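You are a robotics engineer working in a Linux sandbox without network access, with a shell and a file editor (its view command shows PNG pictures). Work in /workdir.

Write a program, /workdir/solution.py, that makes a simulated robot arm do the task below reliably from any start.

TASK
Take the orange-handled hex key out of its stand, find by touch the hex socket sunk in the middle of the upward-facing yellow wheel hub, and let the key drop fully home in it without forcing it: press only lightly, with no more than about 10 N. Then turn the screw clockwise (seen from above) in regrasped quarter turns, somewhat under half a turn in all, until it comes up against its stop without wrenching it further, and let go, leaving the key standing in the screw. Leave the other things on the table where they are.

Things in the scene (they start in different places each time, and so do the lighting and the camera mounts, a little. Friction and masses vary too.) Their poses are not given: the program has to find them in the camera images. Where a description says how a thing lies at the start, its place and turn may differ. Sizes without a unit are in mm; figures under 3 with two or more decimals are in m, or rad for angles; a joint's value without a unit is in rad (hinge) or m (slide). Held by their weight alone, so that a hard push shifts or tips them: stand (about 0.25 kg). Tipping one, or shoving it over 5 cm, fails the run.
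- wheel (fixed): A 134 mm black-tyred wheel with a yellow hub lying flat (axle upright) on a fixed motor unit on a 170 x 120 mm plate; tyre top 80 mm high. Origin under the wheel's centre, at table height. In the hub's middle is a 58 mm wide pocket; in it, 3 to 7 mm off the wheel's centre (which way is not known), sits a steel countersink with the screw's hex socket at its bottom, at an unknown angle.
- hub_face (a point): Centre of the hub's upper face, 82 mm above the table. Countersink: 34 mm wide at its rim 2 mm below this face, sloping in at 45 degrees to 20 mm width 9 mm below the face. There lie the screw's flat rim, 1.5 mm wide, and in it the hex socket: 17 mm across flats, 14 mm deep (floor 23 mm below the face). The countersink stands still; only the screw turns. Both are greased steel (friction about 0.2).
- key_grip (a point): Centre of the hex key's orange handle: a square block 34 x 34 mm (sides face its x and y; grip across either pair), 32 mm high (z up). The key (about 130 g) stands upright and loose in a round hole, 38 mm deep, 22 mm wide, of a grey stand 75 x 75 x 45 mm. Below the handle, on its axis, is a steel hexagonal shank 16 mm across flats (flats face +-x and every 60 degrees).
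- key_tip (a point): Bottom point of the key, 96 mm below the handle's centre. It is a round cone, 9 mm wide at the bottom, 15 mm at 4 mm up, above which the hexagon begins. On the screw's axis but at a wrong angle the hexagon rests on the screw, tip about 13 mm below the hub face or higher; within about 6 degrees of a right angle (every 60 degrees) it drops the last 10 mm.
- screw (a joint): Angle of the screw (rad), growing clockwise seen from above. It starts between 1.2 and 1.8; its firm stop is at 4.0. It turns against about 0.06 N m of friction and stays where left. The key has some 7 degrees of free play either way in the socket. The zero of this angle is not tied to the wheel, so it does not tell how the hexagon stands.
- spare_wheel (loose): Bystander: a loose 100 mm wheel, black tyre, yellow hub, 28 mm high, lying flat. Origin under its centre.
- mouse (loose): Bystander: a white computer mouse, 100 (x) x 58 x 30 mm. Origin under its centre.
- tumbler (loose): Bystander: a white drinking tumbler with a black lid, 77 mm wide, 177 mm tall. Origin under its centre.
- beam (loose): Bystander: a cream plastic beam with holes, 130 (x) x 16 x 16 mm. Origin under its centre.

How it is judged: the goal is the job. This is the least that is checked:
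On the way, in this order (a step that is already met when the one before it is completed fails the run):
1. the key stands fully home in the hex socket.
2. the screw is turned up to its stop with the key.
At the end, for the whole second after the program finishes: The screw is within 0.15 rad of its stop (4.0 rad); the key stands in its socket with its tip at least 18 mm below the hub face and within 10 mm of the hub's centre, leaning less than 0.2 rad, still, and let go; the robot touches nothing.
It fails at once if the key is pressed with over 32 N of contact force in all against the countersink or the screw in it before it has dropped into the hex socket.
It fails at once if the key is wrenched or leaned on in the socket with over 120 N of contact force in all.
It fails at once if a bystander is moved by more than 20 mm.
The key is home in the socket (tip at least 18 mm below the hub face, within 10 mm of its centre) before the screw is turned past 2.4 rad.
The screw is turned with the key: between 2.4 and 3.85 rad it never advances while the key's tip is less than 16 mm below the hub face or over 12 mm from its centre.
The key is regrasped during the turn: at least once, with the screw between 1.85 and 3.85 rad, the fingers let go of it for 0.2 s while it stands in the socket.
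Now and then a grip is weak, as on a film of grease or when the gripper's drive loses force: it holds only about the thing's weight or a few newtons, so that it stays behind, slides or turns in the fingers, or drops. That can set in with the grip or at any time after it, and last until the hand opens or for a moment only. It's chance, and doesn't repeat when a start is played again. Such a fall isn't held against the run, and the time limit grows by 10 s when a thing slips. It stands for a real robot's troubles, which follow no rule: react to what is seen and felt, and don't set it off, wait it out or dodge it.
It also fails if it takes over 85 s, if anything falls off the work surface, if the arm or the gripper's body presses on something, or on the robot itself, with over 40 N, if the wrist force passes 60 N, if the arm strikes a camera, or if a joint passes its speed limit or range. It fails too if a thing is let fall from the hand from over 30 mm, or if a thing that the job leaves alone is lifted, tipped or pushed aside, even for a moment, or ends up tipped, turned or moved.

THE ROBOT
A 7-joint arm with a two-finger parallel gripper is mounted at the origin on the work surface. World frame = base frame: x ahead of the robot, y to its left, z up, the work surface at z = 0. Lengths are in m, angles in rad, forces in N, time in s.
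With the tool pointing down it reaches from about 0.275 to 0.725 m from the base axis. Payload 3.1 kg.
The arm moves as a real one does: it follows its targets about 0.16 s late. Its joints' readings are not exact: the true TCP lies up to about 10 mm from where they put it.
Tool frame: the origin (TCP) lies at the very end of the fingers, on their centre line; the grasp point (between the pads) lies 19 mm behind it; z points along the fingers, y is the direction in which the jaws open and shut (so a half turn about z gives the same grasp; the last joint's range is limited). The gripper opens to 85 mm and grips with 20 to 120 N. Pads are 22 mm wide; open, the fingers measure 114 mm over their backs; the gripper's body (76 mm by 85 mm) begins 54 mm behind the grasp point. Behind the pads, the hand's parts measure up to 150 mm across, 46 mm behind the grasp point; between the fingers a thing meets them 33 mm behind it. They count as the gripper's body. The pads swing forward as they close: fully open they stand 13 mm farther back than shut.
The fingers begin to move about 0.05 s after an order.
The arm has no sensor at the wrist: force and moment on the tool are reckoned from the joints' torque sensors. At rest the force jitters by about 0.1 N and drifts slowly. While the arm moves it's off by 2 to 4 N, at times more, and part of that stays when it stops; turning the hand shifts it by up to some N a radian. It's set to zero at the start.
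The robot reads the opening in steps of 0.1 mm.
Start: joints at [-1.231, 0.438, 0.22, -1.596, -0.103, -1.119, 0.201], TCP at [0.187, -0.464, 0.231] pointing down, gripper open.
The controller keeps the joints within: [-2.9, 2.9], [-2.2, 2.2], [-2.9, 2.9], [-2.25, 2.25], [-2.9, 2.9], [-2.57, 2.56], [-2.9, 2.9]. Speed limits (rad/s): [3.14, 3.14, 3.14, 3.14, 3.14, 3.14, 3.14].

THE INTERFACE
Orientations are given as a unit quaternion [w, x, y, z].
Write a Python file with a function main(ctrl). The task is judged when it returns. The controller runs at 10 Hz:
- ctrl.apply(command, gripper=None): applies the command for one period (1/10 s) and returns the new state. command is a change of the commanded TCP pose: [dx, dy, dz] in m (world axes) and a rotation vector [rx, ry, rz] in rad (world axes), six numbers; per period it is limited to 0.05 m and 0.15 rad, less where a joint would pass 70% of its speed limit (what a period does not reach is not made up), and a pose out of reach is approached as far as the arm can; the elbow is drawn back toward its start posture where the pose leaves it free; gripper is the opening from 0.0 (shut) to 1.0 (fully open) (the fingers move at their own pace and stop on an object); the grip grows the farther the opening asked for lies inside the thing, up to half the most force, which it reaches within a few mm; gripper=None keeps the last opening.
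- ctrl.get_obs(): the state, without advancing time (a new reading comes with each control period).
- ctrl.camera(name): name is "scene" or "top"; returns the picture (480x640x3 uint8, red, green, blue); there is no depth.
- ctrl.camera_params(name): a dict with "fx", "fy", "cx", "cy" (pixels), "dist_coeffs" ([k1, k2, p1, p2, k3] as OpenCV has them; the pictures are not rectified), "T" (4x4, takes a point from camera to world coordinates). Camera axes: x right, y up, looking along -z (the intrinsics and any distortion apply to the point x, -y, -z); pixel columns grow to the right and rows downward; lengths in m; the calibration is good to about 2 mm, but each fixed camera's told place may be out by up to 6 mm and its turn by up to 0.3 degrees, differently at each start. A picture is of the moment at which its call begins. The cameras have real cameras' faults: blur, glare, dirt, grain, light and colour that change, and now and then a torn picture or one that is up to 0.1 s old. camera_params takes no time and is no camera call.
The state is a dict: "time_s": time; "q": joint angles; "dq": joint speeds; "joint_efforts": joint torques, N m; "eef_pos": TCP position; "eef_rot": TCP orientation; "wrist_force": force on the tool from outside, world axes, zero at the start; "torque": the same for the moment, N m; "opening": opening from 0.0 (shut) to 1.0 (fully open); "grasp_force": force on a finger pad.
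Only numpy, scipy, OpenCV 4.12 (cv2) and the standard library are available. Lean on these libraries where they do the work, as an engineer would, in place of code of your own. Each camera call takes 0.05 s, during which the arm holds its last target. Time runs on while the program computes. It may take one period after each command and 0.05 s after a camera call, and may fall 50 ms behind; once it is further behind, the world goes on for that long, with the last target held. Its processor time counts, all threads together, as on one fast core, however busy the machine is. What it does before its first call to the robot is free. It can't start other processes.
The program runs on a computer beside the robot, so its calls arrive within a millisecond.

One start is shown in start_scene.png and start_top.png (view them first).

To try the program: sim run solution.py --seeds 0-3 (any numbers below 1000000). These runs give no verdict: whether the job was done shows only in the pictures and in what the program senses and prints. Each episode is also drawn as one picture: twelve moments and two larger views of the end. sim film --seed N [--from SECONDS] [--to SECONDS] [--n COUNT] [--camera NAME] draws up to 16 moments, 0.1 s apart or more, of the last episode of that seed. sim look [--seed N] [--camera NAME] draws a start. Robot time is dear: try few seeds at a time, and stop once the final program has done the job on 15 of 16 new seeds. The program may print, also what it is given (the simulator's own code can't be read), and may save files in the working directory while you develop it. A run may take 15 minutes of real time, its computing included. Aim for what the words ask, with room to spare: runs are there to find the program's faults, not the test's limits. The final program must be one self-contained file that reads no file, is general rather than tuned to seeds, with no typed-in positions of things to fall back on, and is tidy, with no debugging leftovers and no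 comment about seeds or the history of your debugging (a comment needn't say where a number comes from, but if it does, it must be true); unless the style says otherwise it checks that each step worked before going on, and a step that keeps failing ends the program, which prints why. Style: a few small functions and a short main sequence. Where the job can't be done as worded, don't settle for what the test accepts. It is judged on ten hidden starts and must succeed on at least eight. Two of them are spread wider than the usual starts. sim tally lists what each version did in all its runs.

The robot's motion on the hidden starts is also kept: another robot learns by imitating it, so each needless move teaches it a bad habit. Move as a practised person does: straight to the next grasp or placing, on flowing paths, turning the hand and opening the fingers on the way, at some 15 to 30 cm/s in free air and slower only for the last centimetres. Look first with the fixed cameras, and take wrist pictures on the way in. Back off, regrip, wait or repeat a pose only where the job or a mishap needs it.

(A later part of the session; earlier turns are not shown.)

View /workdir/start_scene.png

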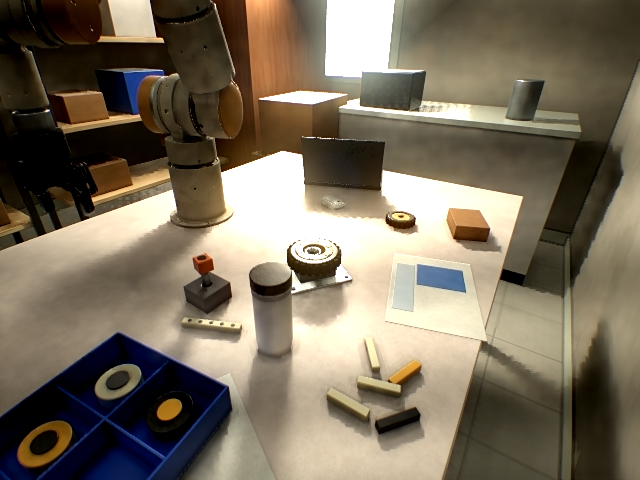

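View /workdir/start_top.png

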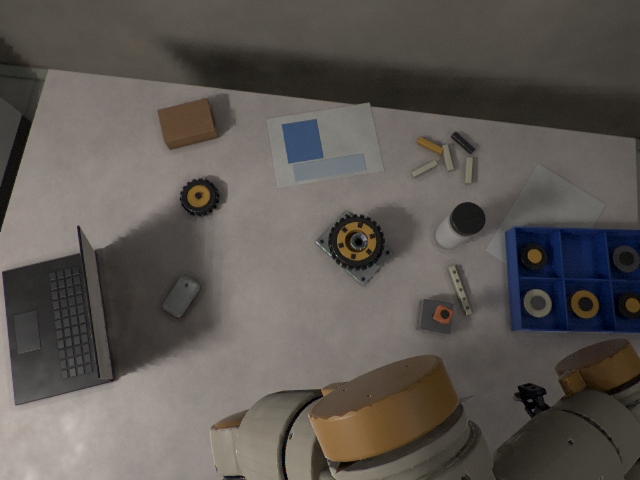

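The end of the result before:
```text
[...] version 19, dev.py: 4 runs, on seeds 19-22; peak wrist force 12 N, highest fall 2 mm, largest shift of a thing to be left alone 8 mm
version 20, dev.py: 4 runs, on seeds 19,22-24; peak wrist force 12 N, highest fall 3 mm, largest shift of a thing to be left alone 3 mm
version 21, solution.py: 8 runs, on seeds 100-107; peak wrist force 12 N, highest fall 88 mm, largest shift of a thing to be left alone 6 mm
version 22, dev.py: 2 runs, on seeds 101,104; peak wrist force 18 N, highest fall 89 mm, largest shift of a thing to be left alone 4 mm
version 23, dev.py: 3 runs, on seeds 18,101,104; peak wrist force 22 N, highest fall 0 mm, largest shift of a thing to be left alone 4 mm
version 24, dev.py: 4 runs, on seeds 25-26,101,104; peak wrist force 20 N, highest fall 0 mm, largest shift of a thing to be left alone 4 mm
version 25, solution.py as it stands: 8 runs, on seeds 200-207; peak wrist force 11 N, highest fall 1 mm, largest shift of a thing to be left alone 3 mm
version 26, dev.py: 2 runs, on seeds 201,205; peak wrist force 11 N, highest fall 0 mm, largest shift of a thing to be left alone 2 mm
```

```bash
cd /workdir && sim run solution.py --seeds 208-211 2>&1 | tail -40
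```

```text
seed 208: ran (31.06 s, 0.11 s of it while the program computed)
  peaks (forces smoothed over 0.04 s; joint_speed as a share of its limit): {'wrist_N': 10.6, 'joint_speed': 0.39}
  printed:
    the key is in the socket
    the screw is at its stop after about 2.6 rad
seed 209: ran (30.17 s, 0.12 s of it while the program computed)
  peaks (forces smoothed over 0.04 s; joint_speed as a share of its limit): {'wrist_N': 11.15, 'joint_speed': 0.37}
  printed:
    the key is in the socket
    the screw is at its stop after about 3.0 rad
seed 210: ran (25.47 s, 0.12 s of it while the program computed)
  peaks (forces smoothed over 0.04 s; joint_speed as a share of its limit): {'wrist_N': 9.55, 'joint_speed': 0.37}
  printed:
    the key is in the socket
    the screw is at its stop after about 2.5 rad
seed 211: ran (29.97 s, 0.12 s of it while the program computed)
  peaks (forces smoothed over 0.04 s; joint_speed as a share of its limit): {'wrist_N': 10.22, 'joint_speed': 0.37}
  printed:
    the key is in the socket
    the screw is at its stop after about 2.8 rad
seed 208 drawn, picture: /workdir/pics/film_82_208.png
seed 209 drawn, picture: /workdir/pics/film_82_209.png
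seed 210 drawn, picture: /workdir/pics/film_82_210.png
seed 211 drawn, picture: /workdir/pics/film_82_211.png
4 run
```

```bash
cd /workdir && sim run solution.py --seeds 212-215 2>&1 | tail -40; sim tally | tail -3
```

View /workdir/pics/film_82_209.png

```text
seed 212: ran (30.52 s, 0.12 s of it while the program computed)
  peaks (forces smoothed over 0.04 s; joint_speed as a share of its limit): {'wrist_N': 12.86, 'joint_speed': 0.37}
  printed:
    the grip failed; taking the key again
    the key is in the socket
    the screw is at its stop after about 2.9 rad
seed 213: ran (28.27 s, 0.12 s of it while the program computed)
  peaks (forces smoothed over 0.04 s; joint_speed as a share of its limit): {'wrist_N': 8.67, 'joint_speed': 0.37}
  printed:
    the key is in the socket
    the screw is at its stop after about 3.0 rad
seed 214: ran (48.18 s, 0.17 s of it while the program computed)
  peaks (forces smoothed over 0.04 s; joint_speed as a share of its limit): {'wrist_N': 19.99, 'joint_speed': 0.37}
  printed:
    the grip failed; taking the key again
    the key is in the socket
    the screw is at its stop after about 2.8 rad
seed 215: ran (23.96 s, 0.11 s of it while the program computed)
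  peaks (forces smoothed over 0.04 s; joint_speed as a share of its limit): {'wrist_N': 7.72, 'joint_speed': 0.38}
  printed:
    the key is in the socket
    the screw is at its stop after about 2.2 rad
seed 212 drawn, picture: /workdir/pics/film_86_212.png
seed 213 drawn, picture: /workdir/pics/film_86_213.png
seed 214 drawn, picture: /workdir/pics/film_86_214.png
seed 215 drawn, picture: /workdir/pics/film_86_215.png
4 run
version 24, dev.py: 4 runs, on seeds 25-26,101,104; peak wrist force 20 N, highest fall 0 mm, largest shift of a thing to be left alone 4 mm
version 25, solution.py as it stands: 16 runs, on seeds 200-215; peak wrist force 20 N, highest fall 3 mm, largest shift of a thing to be left alone 12 mm
version 26, dev.py: 2 runs, on seeds 201,205; peak wrist force 11 N, highest fall 0 mm, largest shift of a thing to be left alone 2 mm
```

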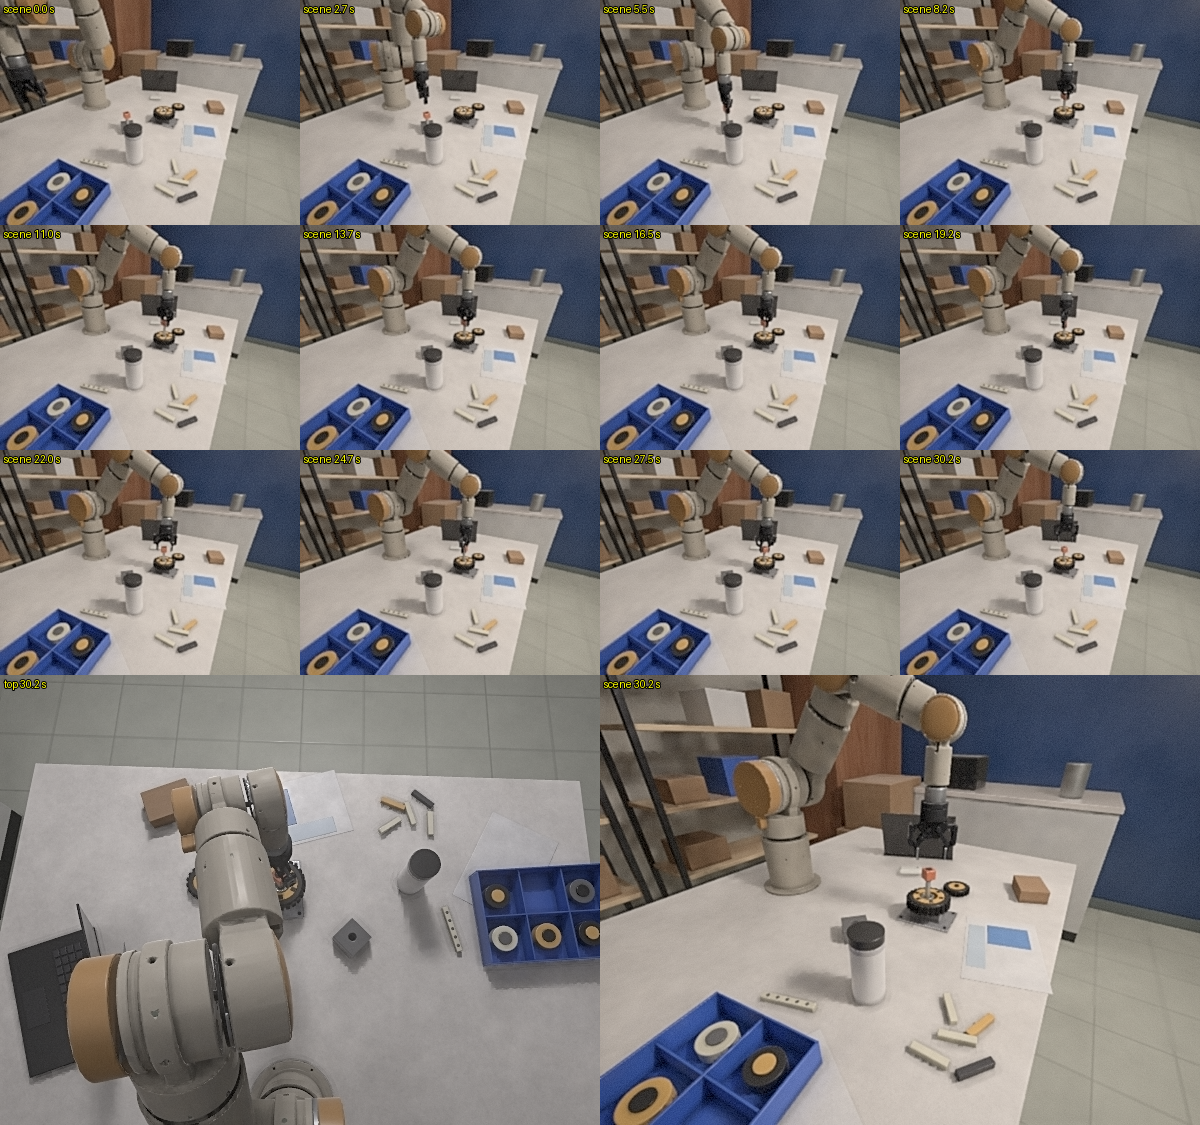

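```bash
cd /workdir && sim film --seed 214 --from 2 --to 32 --n 16 --camera scene; python3 - <<'E'
import cv2,glob,numpy as np
ims=[]
for s in range(200,216):
    fs=sorted(glob.glob(f'pics/film_*_{s}.png'),key=lambda f:int(f.split('_')[1]))
    f=fs[0]; im=cv2.imread(f)[675:,600:]
    c=im[120:330,200:480].copy(); c=cv2.resize(c,None,fx=1.5,fy=1.5,interpolation=cv2.INTER_CUBIC)
    cv2.putText(c,f.split('/')[1],(4,16),0,0.5,(0,255,255),1); ims.append(c)
cv2.imwrite('pics/ends.png',np.vstack([np.hstack(ims[i:i+4]) for i in range(0,16,4)]))
E
ls -t pics | head -4
```

View /workdir/pics/ends.png

View /workdir/pics/film_86_214.png

```text
picture: /workdir/pics/part_2_214.png
ends.png
part_2_214.png
film_86_215.png
film_86_214.png
```

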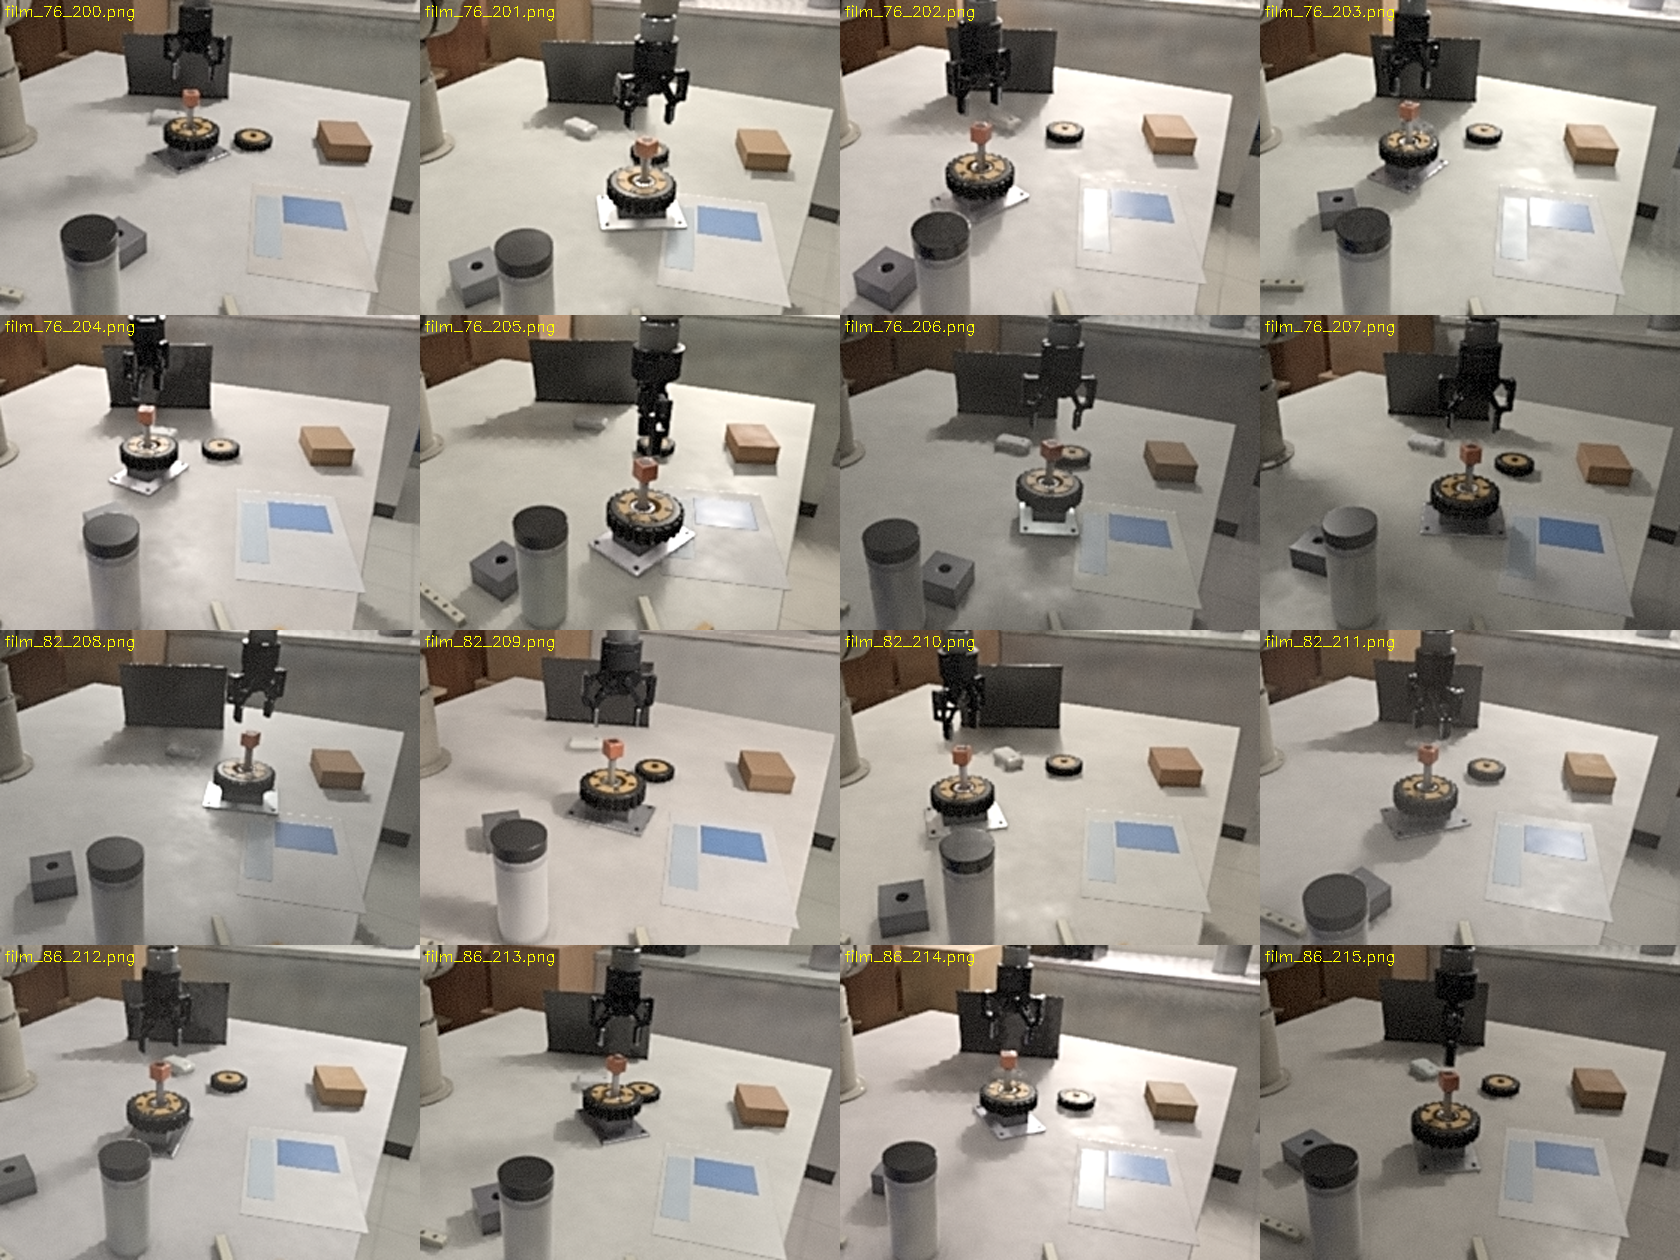

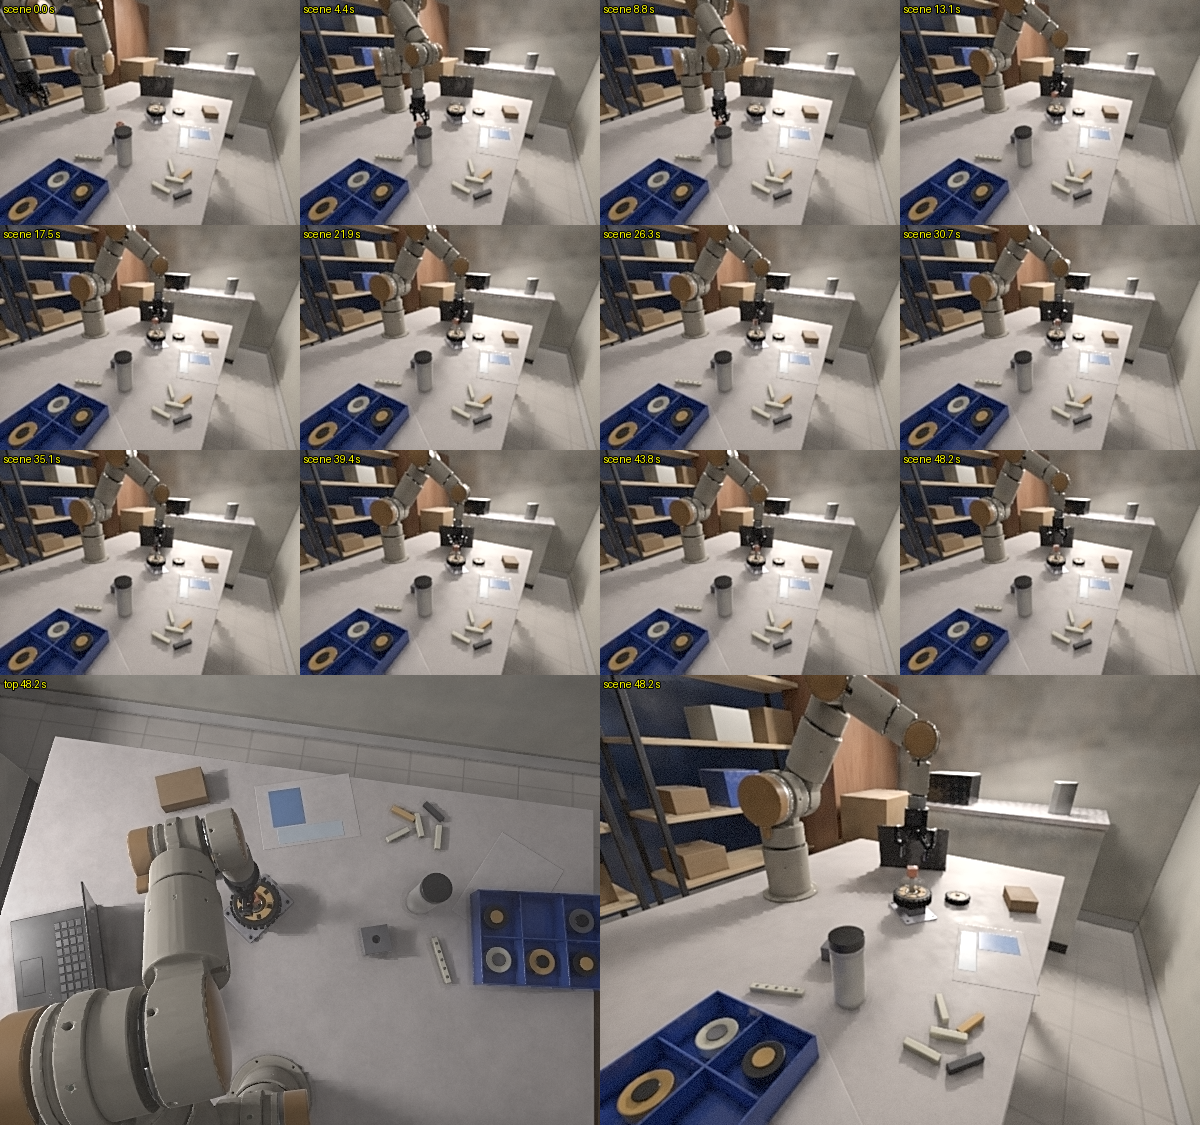

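```bash
cd /workdir && sim film --seed 214 --from 3.5 --to 11 --n 16 --camera scene; sim film --seed 214 --from 0 --to 48 --n 2 --camera top; sim film --seed 212 --from 0 --to 30 --n 2 --camera top;  sim film --seed 214 --from 13 --to 36 --n 16 --camera scene
```

```text
picture: /workdir/pics/part_3_214.png
picture: /workdir/pics/part_4_214.png
picture: /workdir/pics/part_5_212.png
picture: /workdir/pics/part_6_214.png
```

View /workdir/pics/part_3_214.png

View /workdir/pics/part_4_214.png

View /workdir/pics/part_6_214.png

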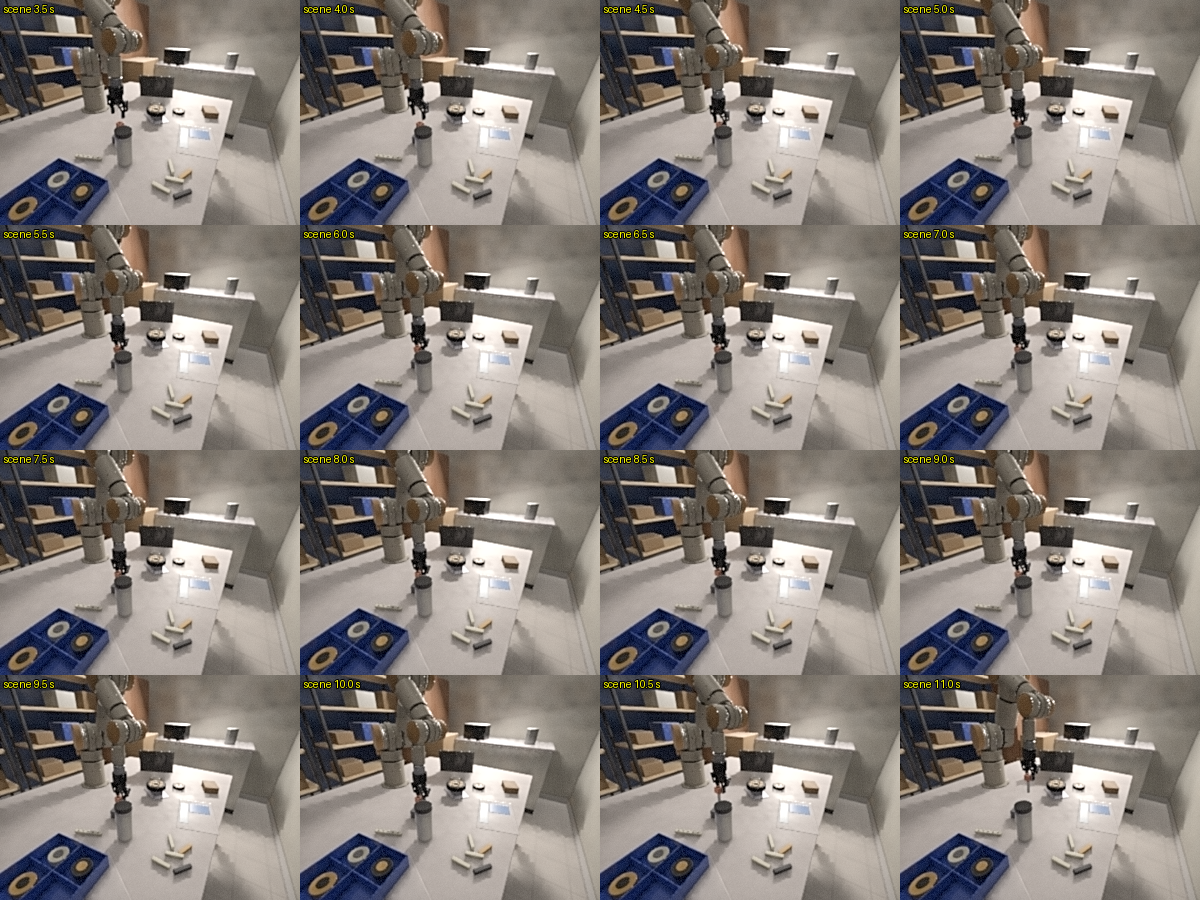

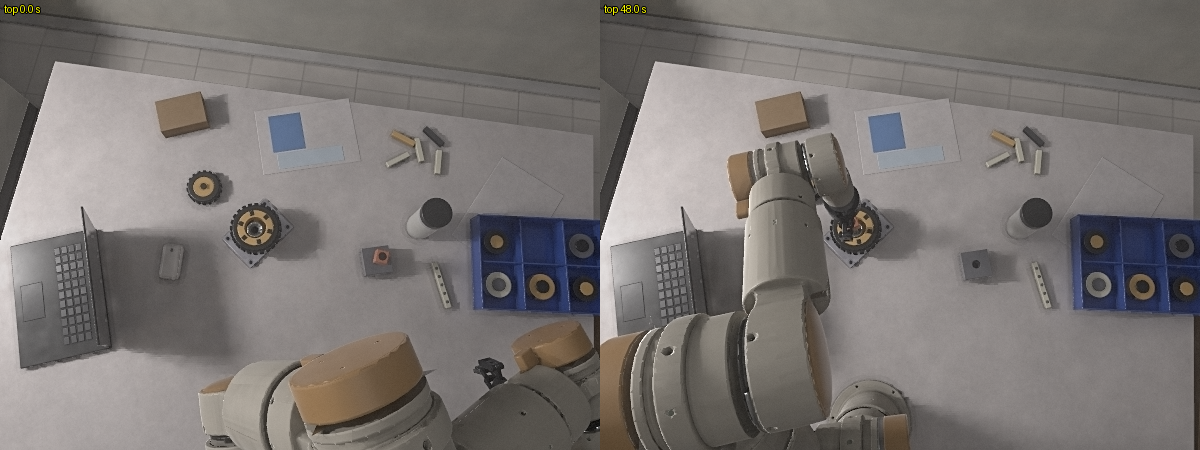

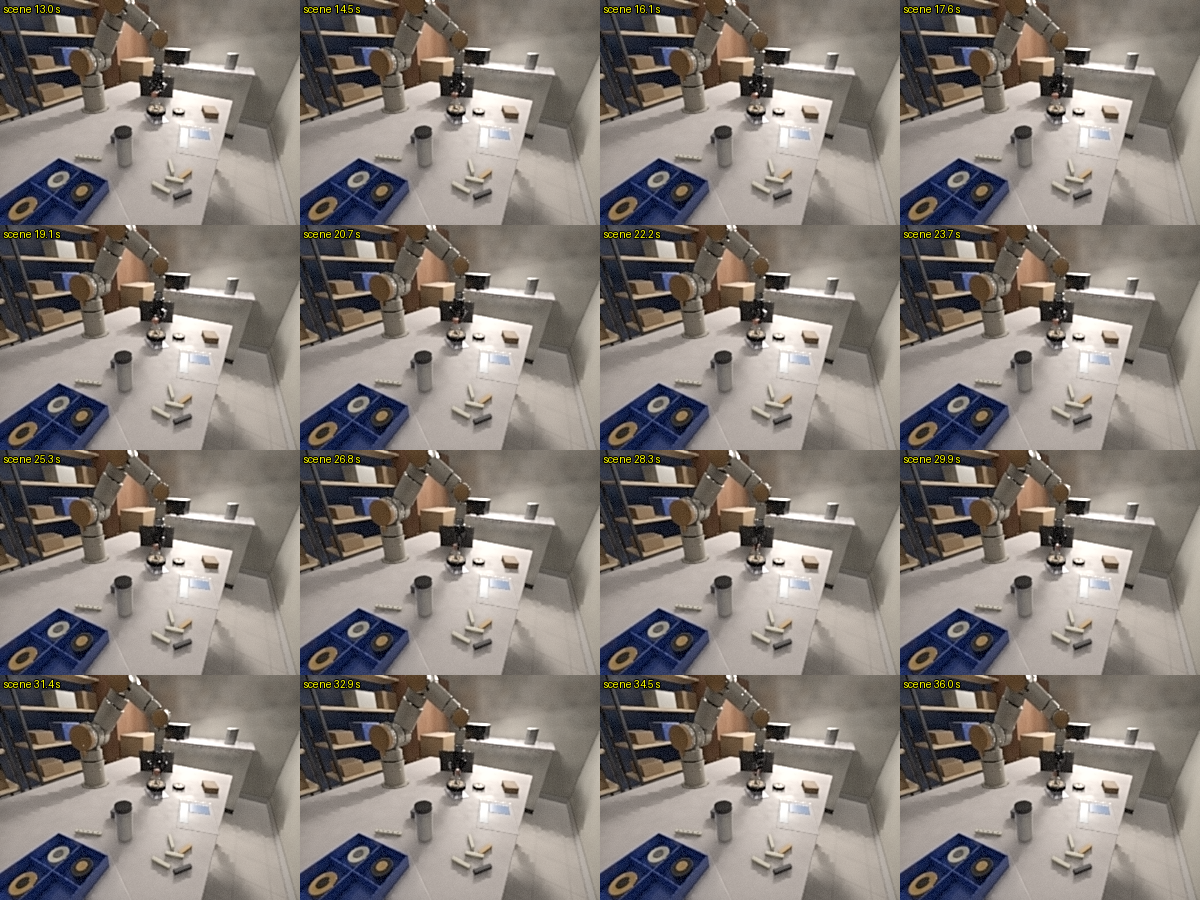

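```bash
cd /workdir && python3 - <<'E'
import subprocess,cv2,numpy as np
T={208:31,209:30,210:25.4,211:29.9,212:30.5,213:28.2,214:48,215:23.9}
out=[]
for s,t in T.items():
    p=subprocess.run(f'sim film --seed {s} --from 0 --to {t} --n 2 --camera top',shell=True,capture_output=True,text=True).stdout.split()[-1]
    im=cv2.imread(p); a,b=[cv2.cvtColor(x,cv2.COLOR_BGR2GRAY) for x in (im[:,:600],im[:,600:])]
    c=np.dstack([b,b,a])[130:350,120:500]; c=cv2.resize(c,None,fx=2,fy=2,interpolation=cv2.INTER_CUBIC)
    cv2.putText(c,str(s),(4,20),0,0.7,(0,255,255),2); out.append(c)
cv2.imwrite('pics/moved.png',np.vstack([np.hstack(out[i:i+2]) for i in range(0,8,2)]))
E
diff <(grep -v '#D$' work.py) solution.py && awk 'length>120' solution.py; grep -n 'open(\|seed' solution.py
```

View /workdir/pics/moved.png

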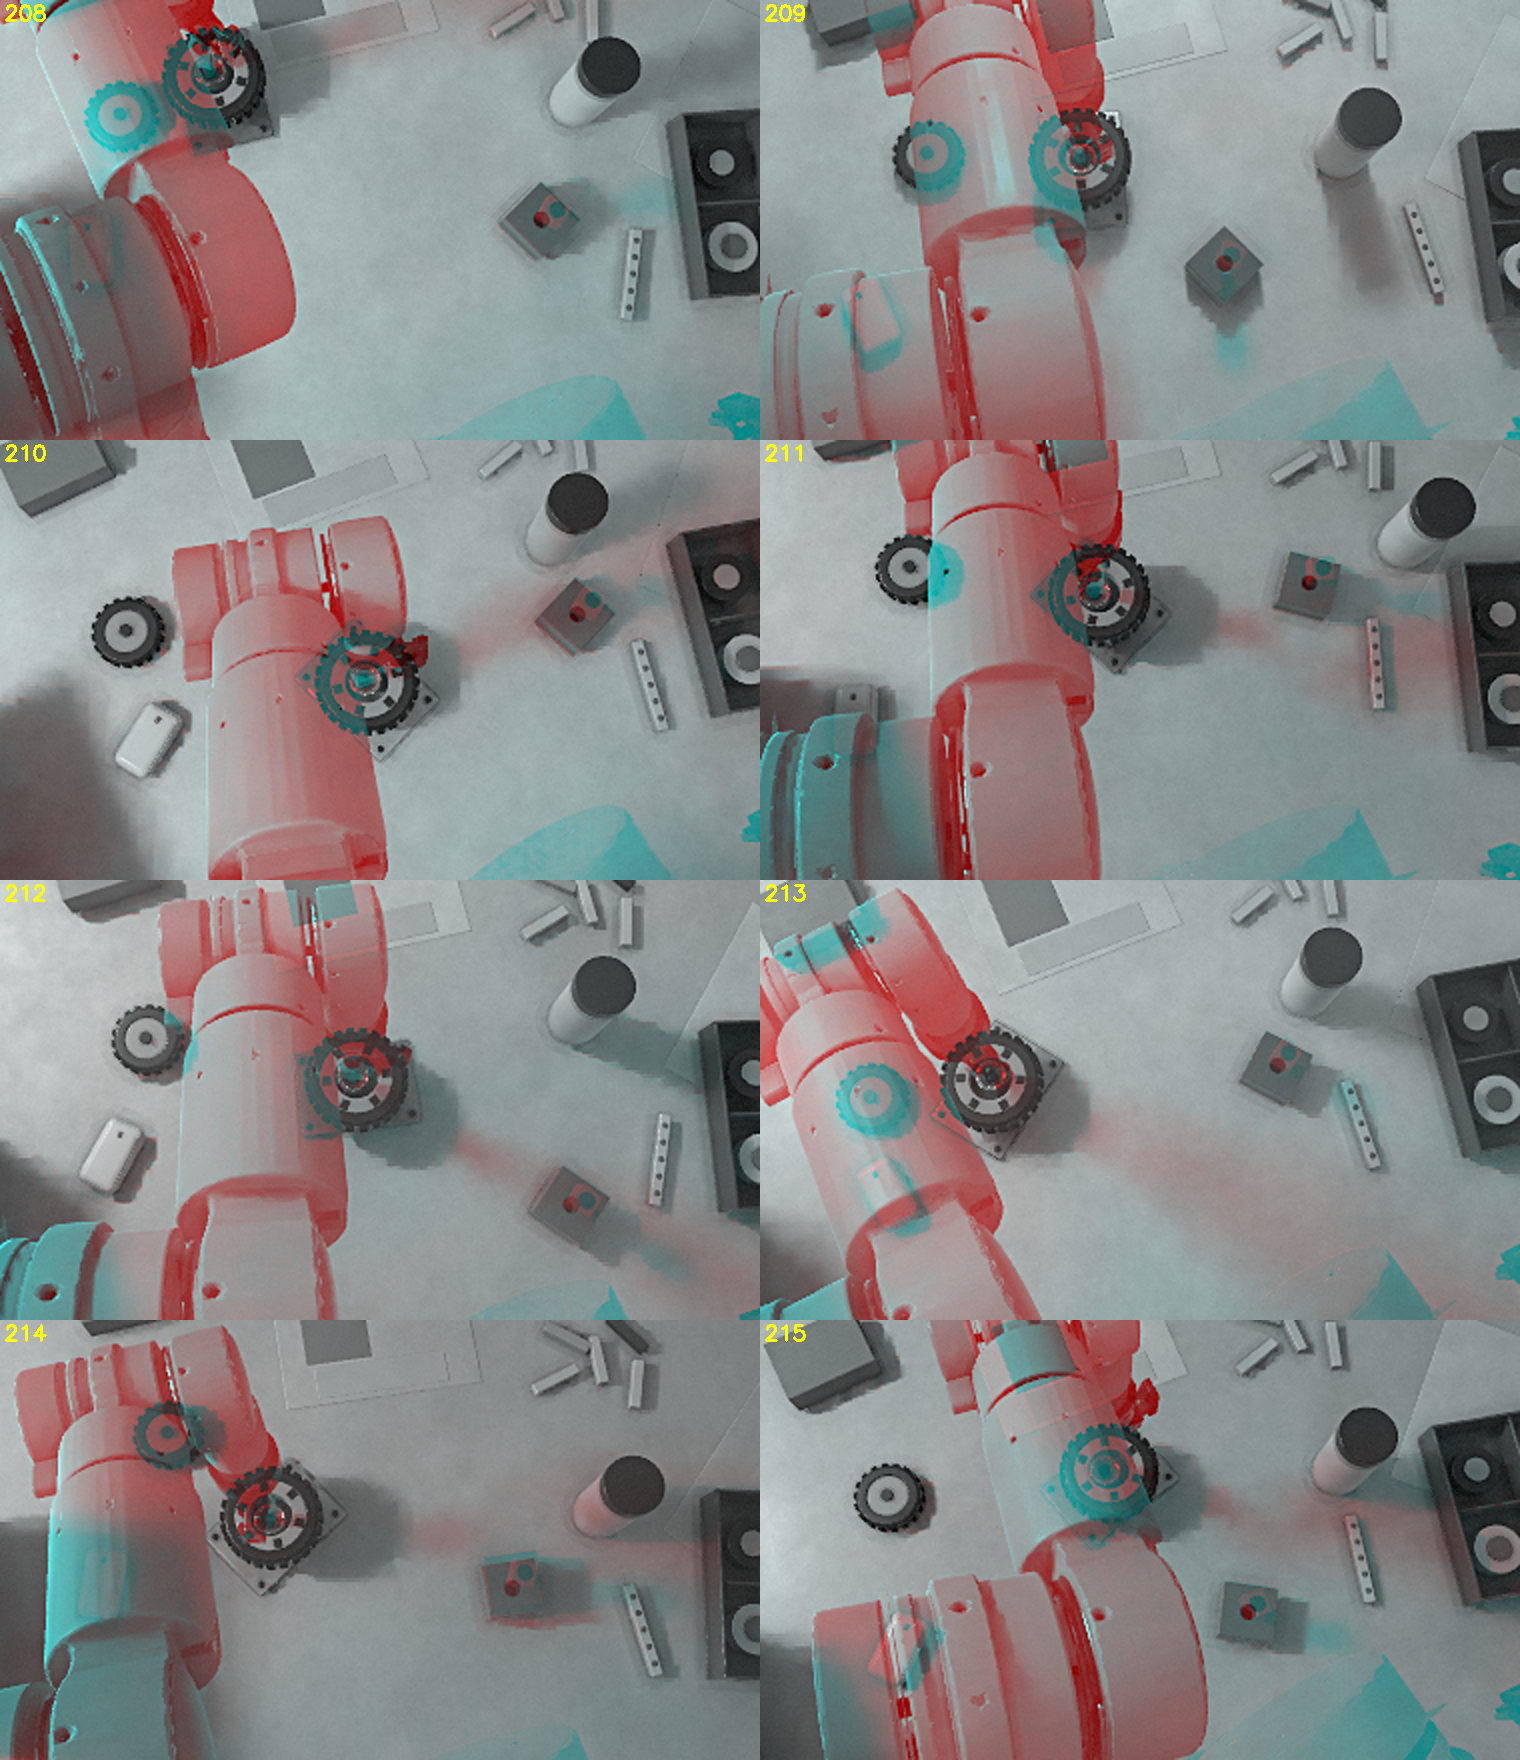

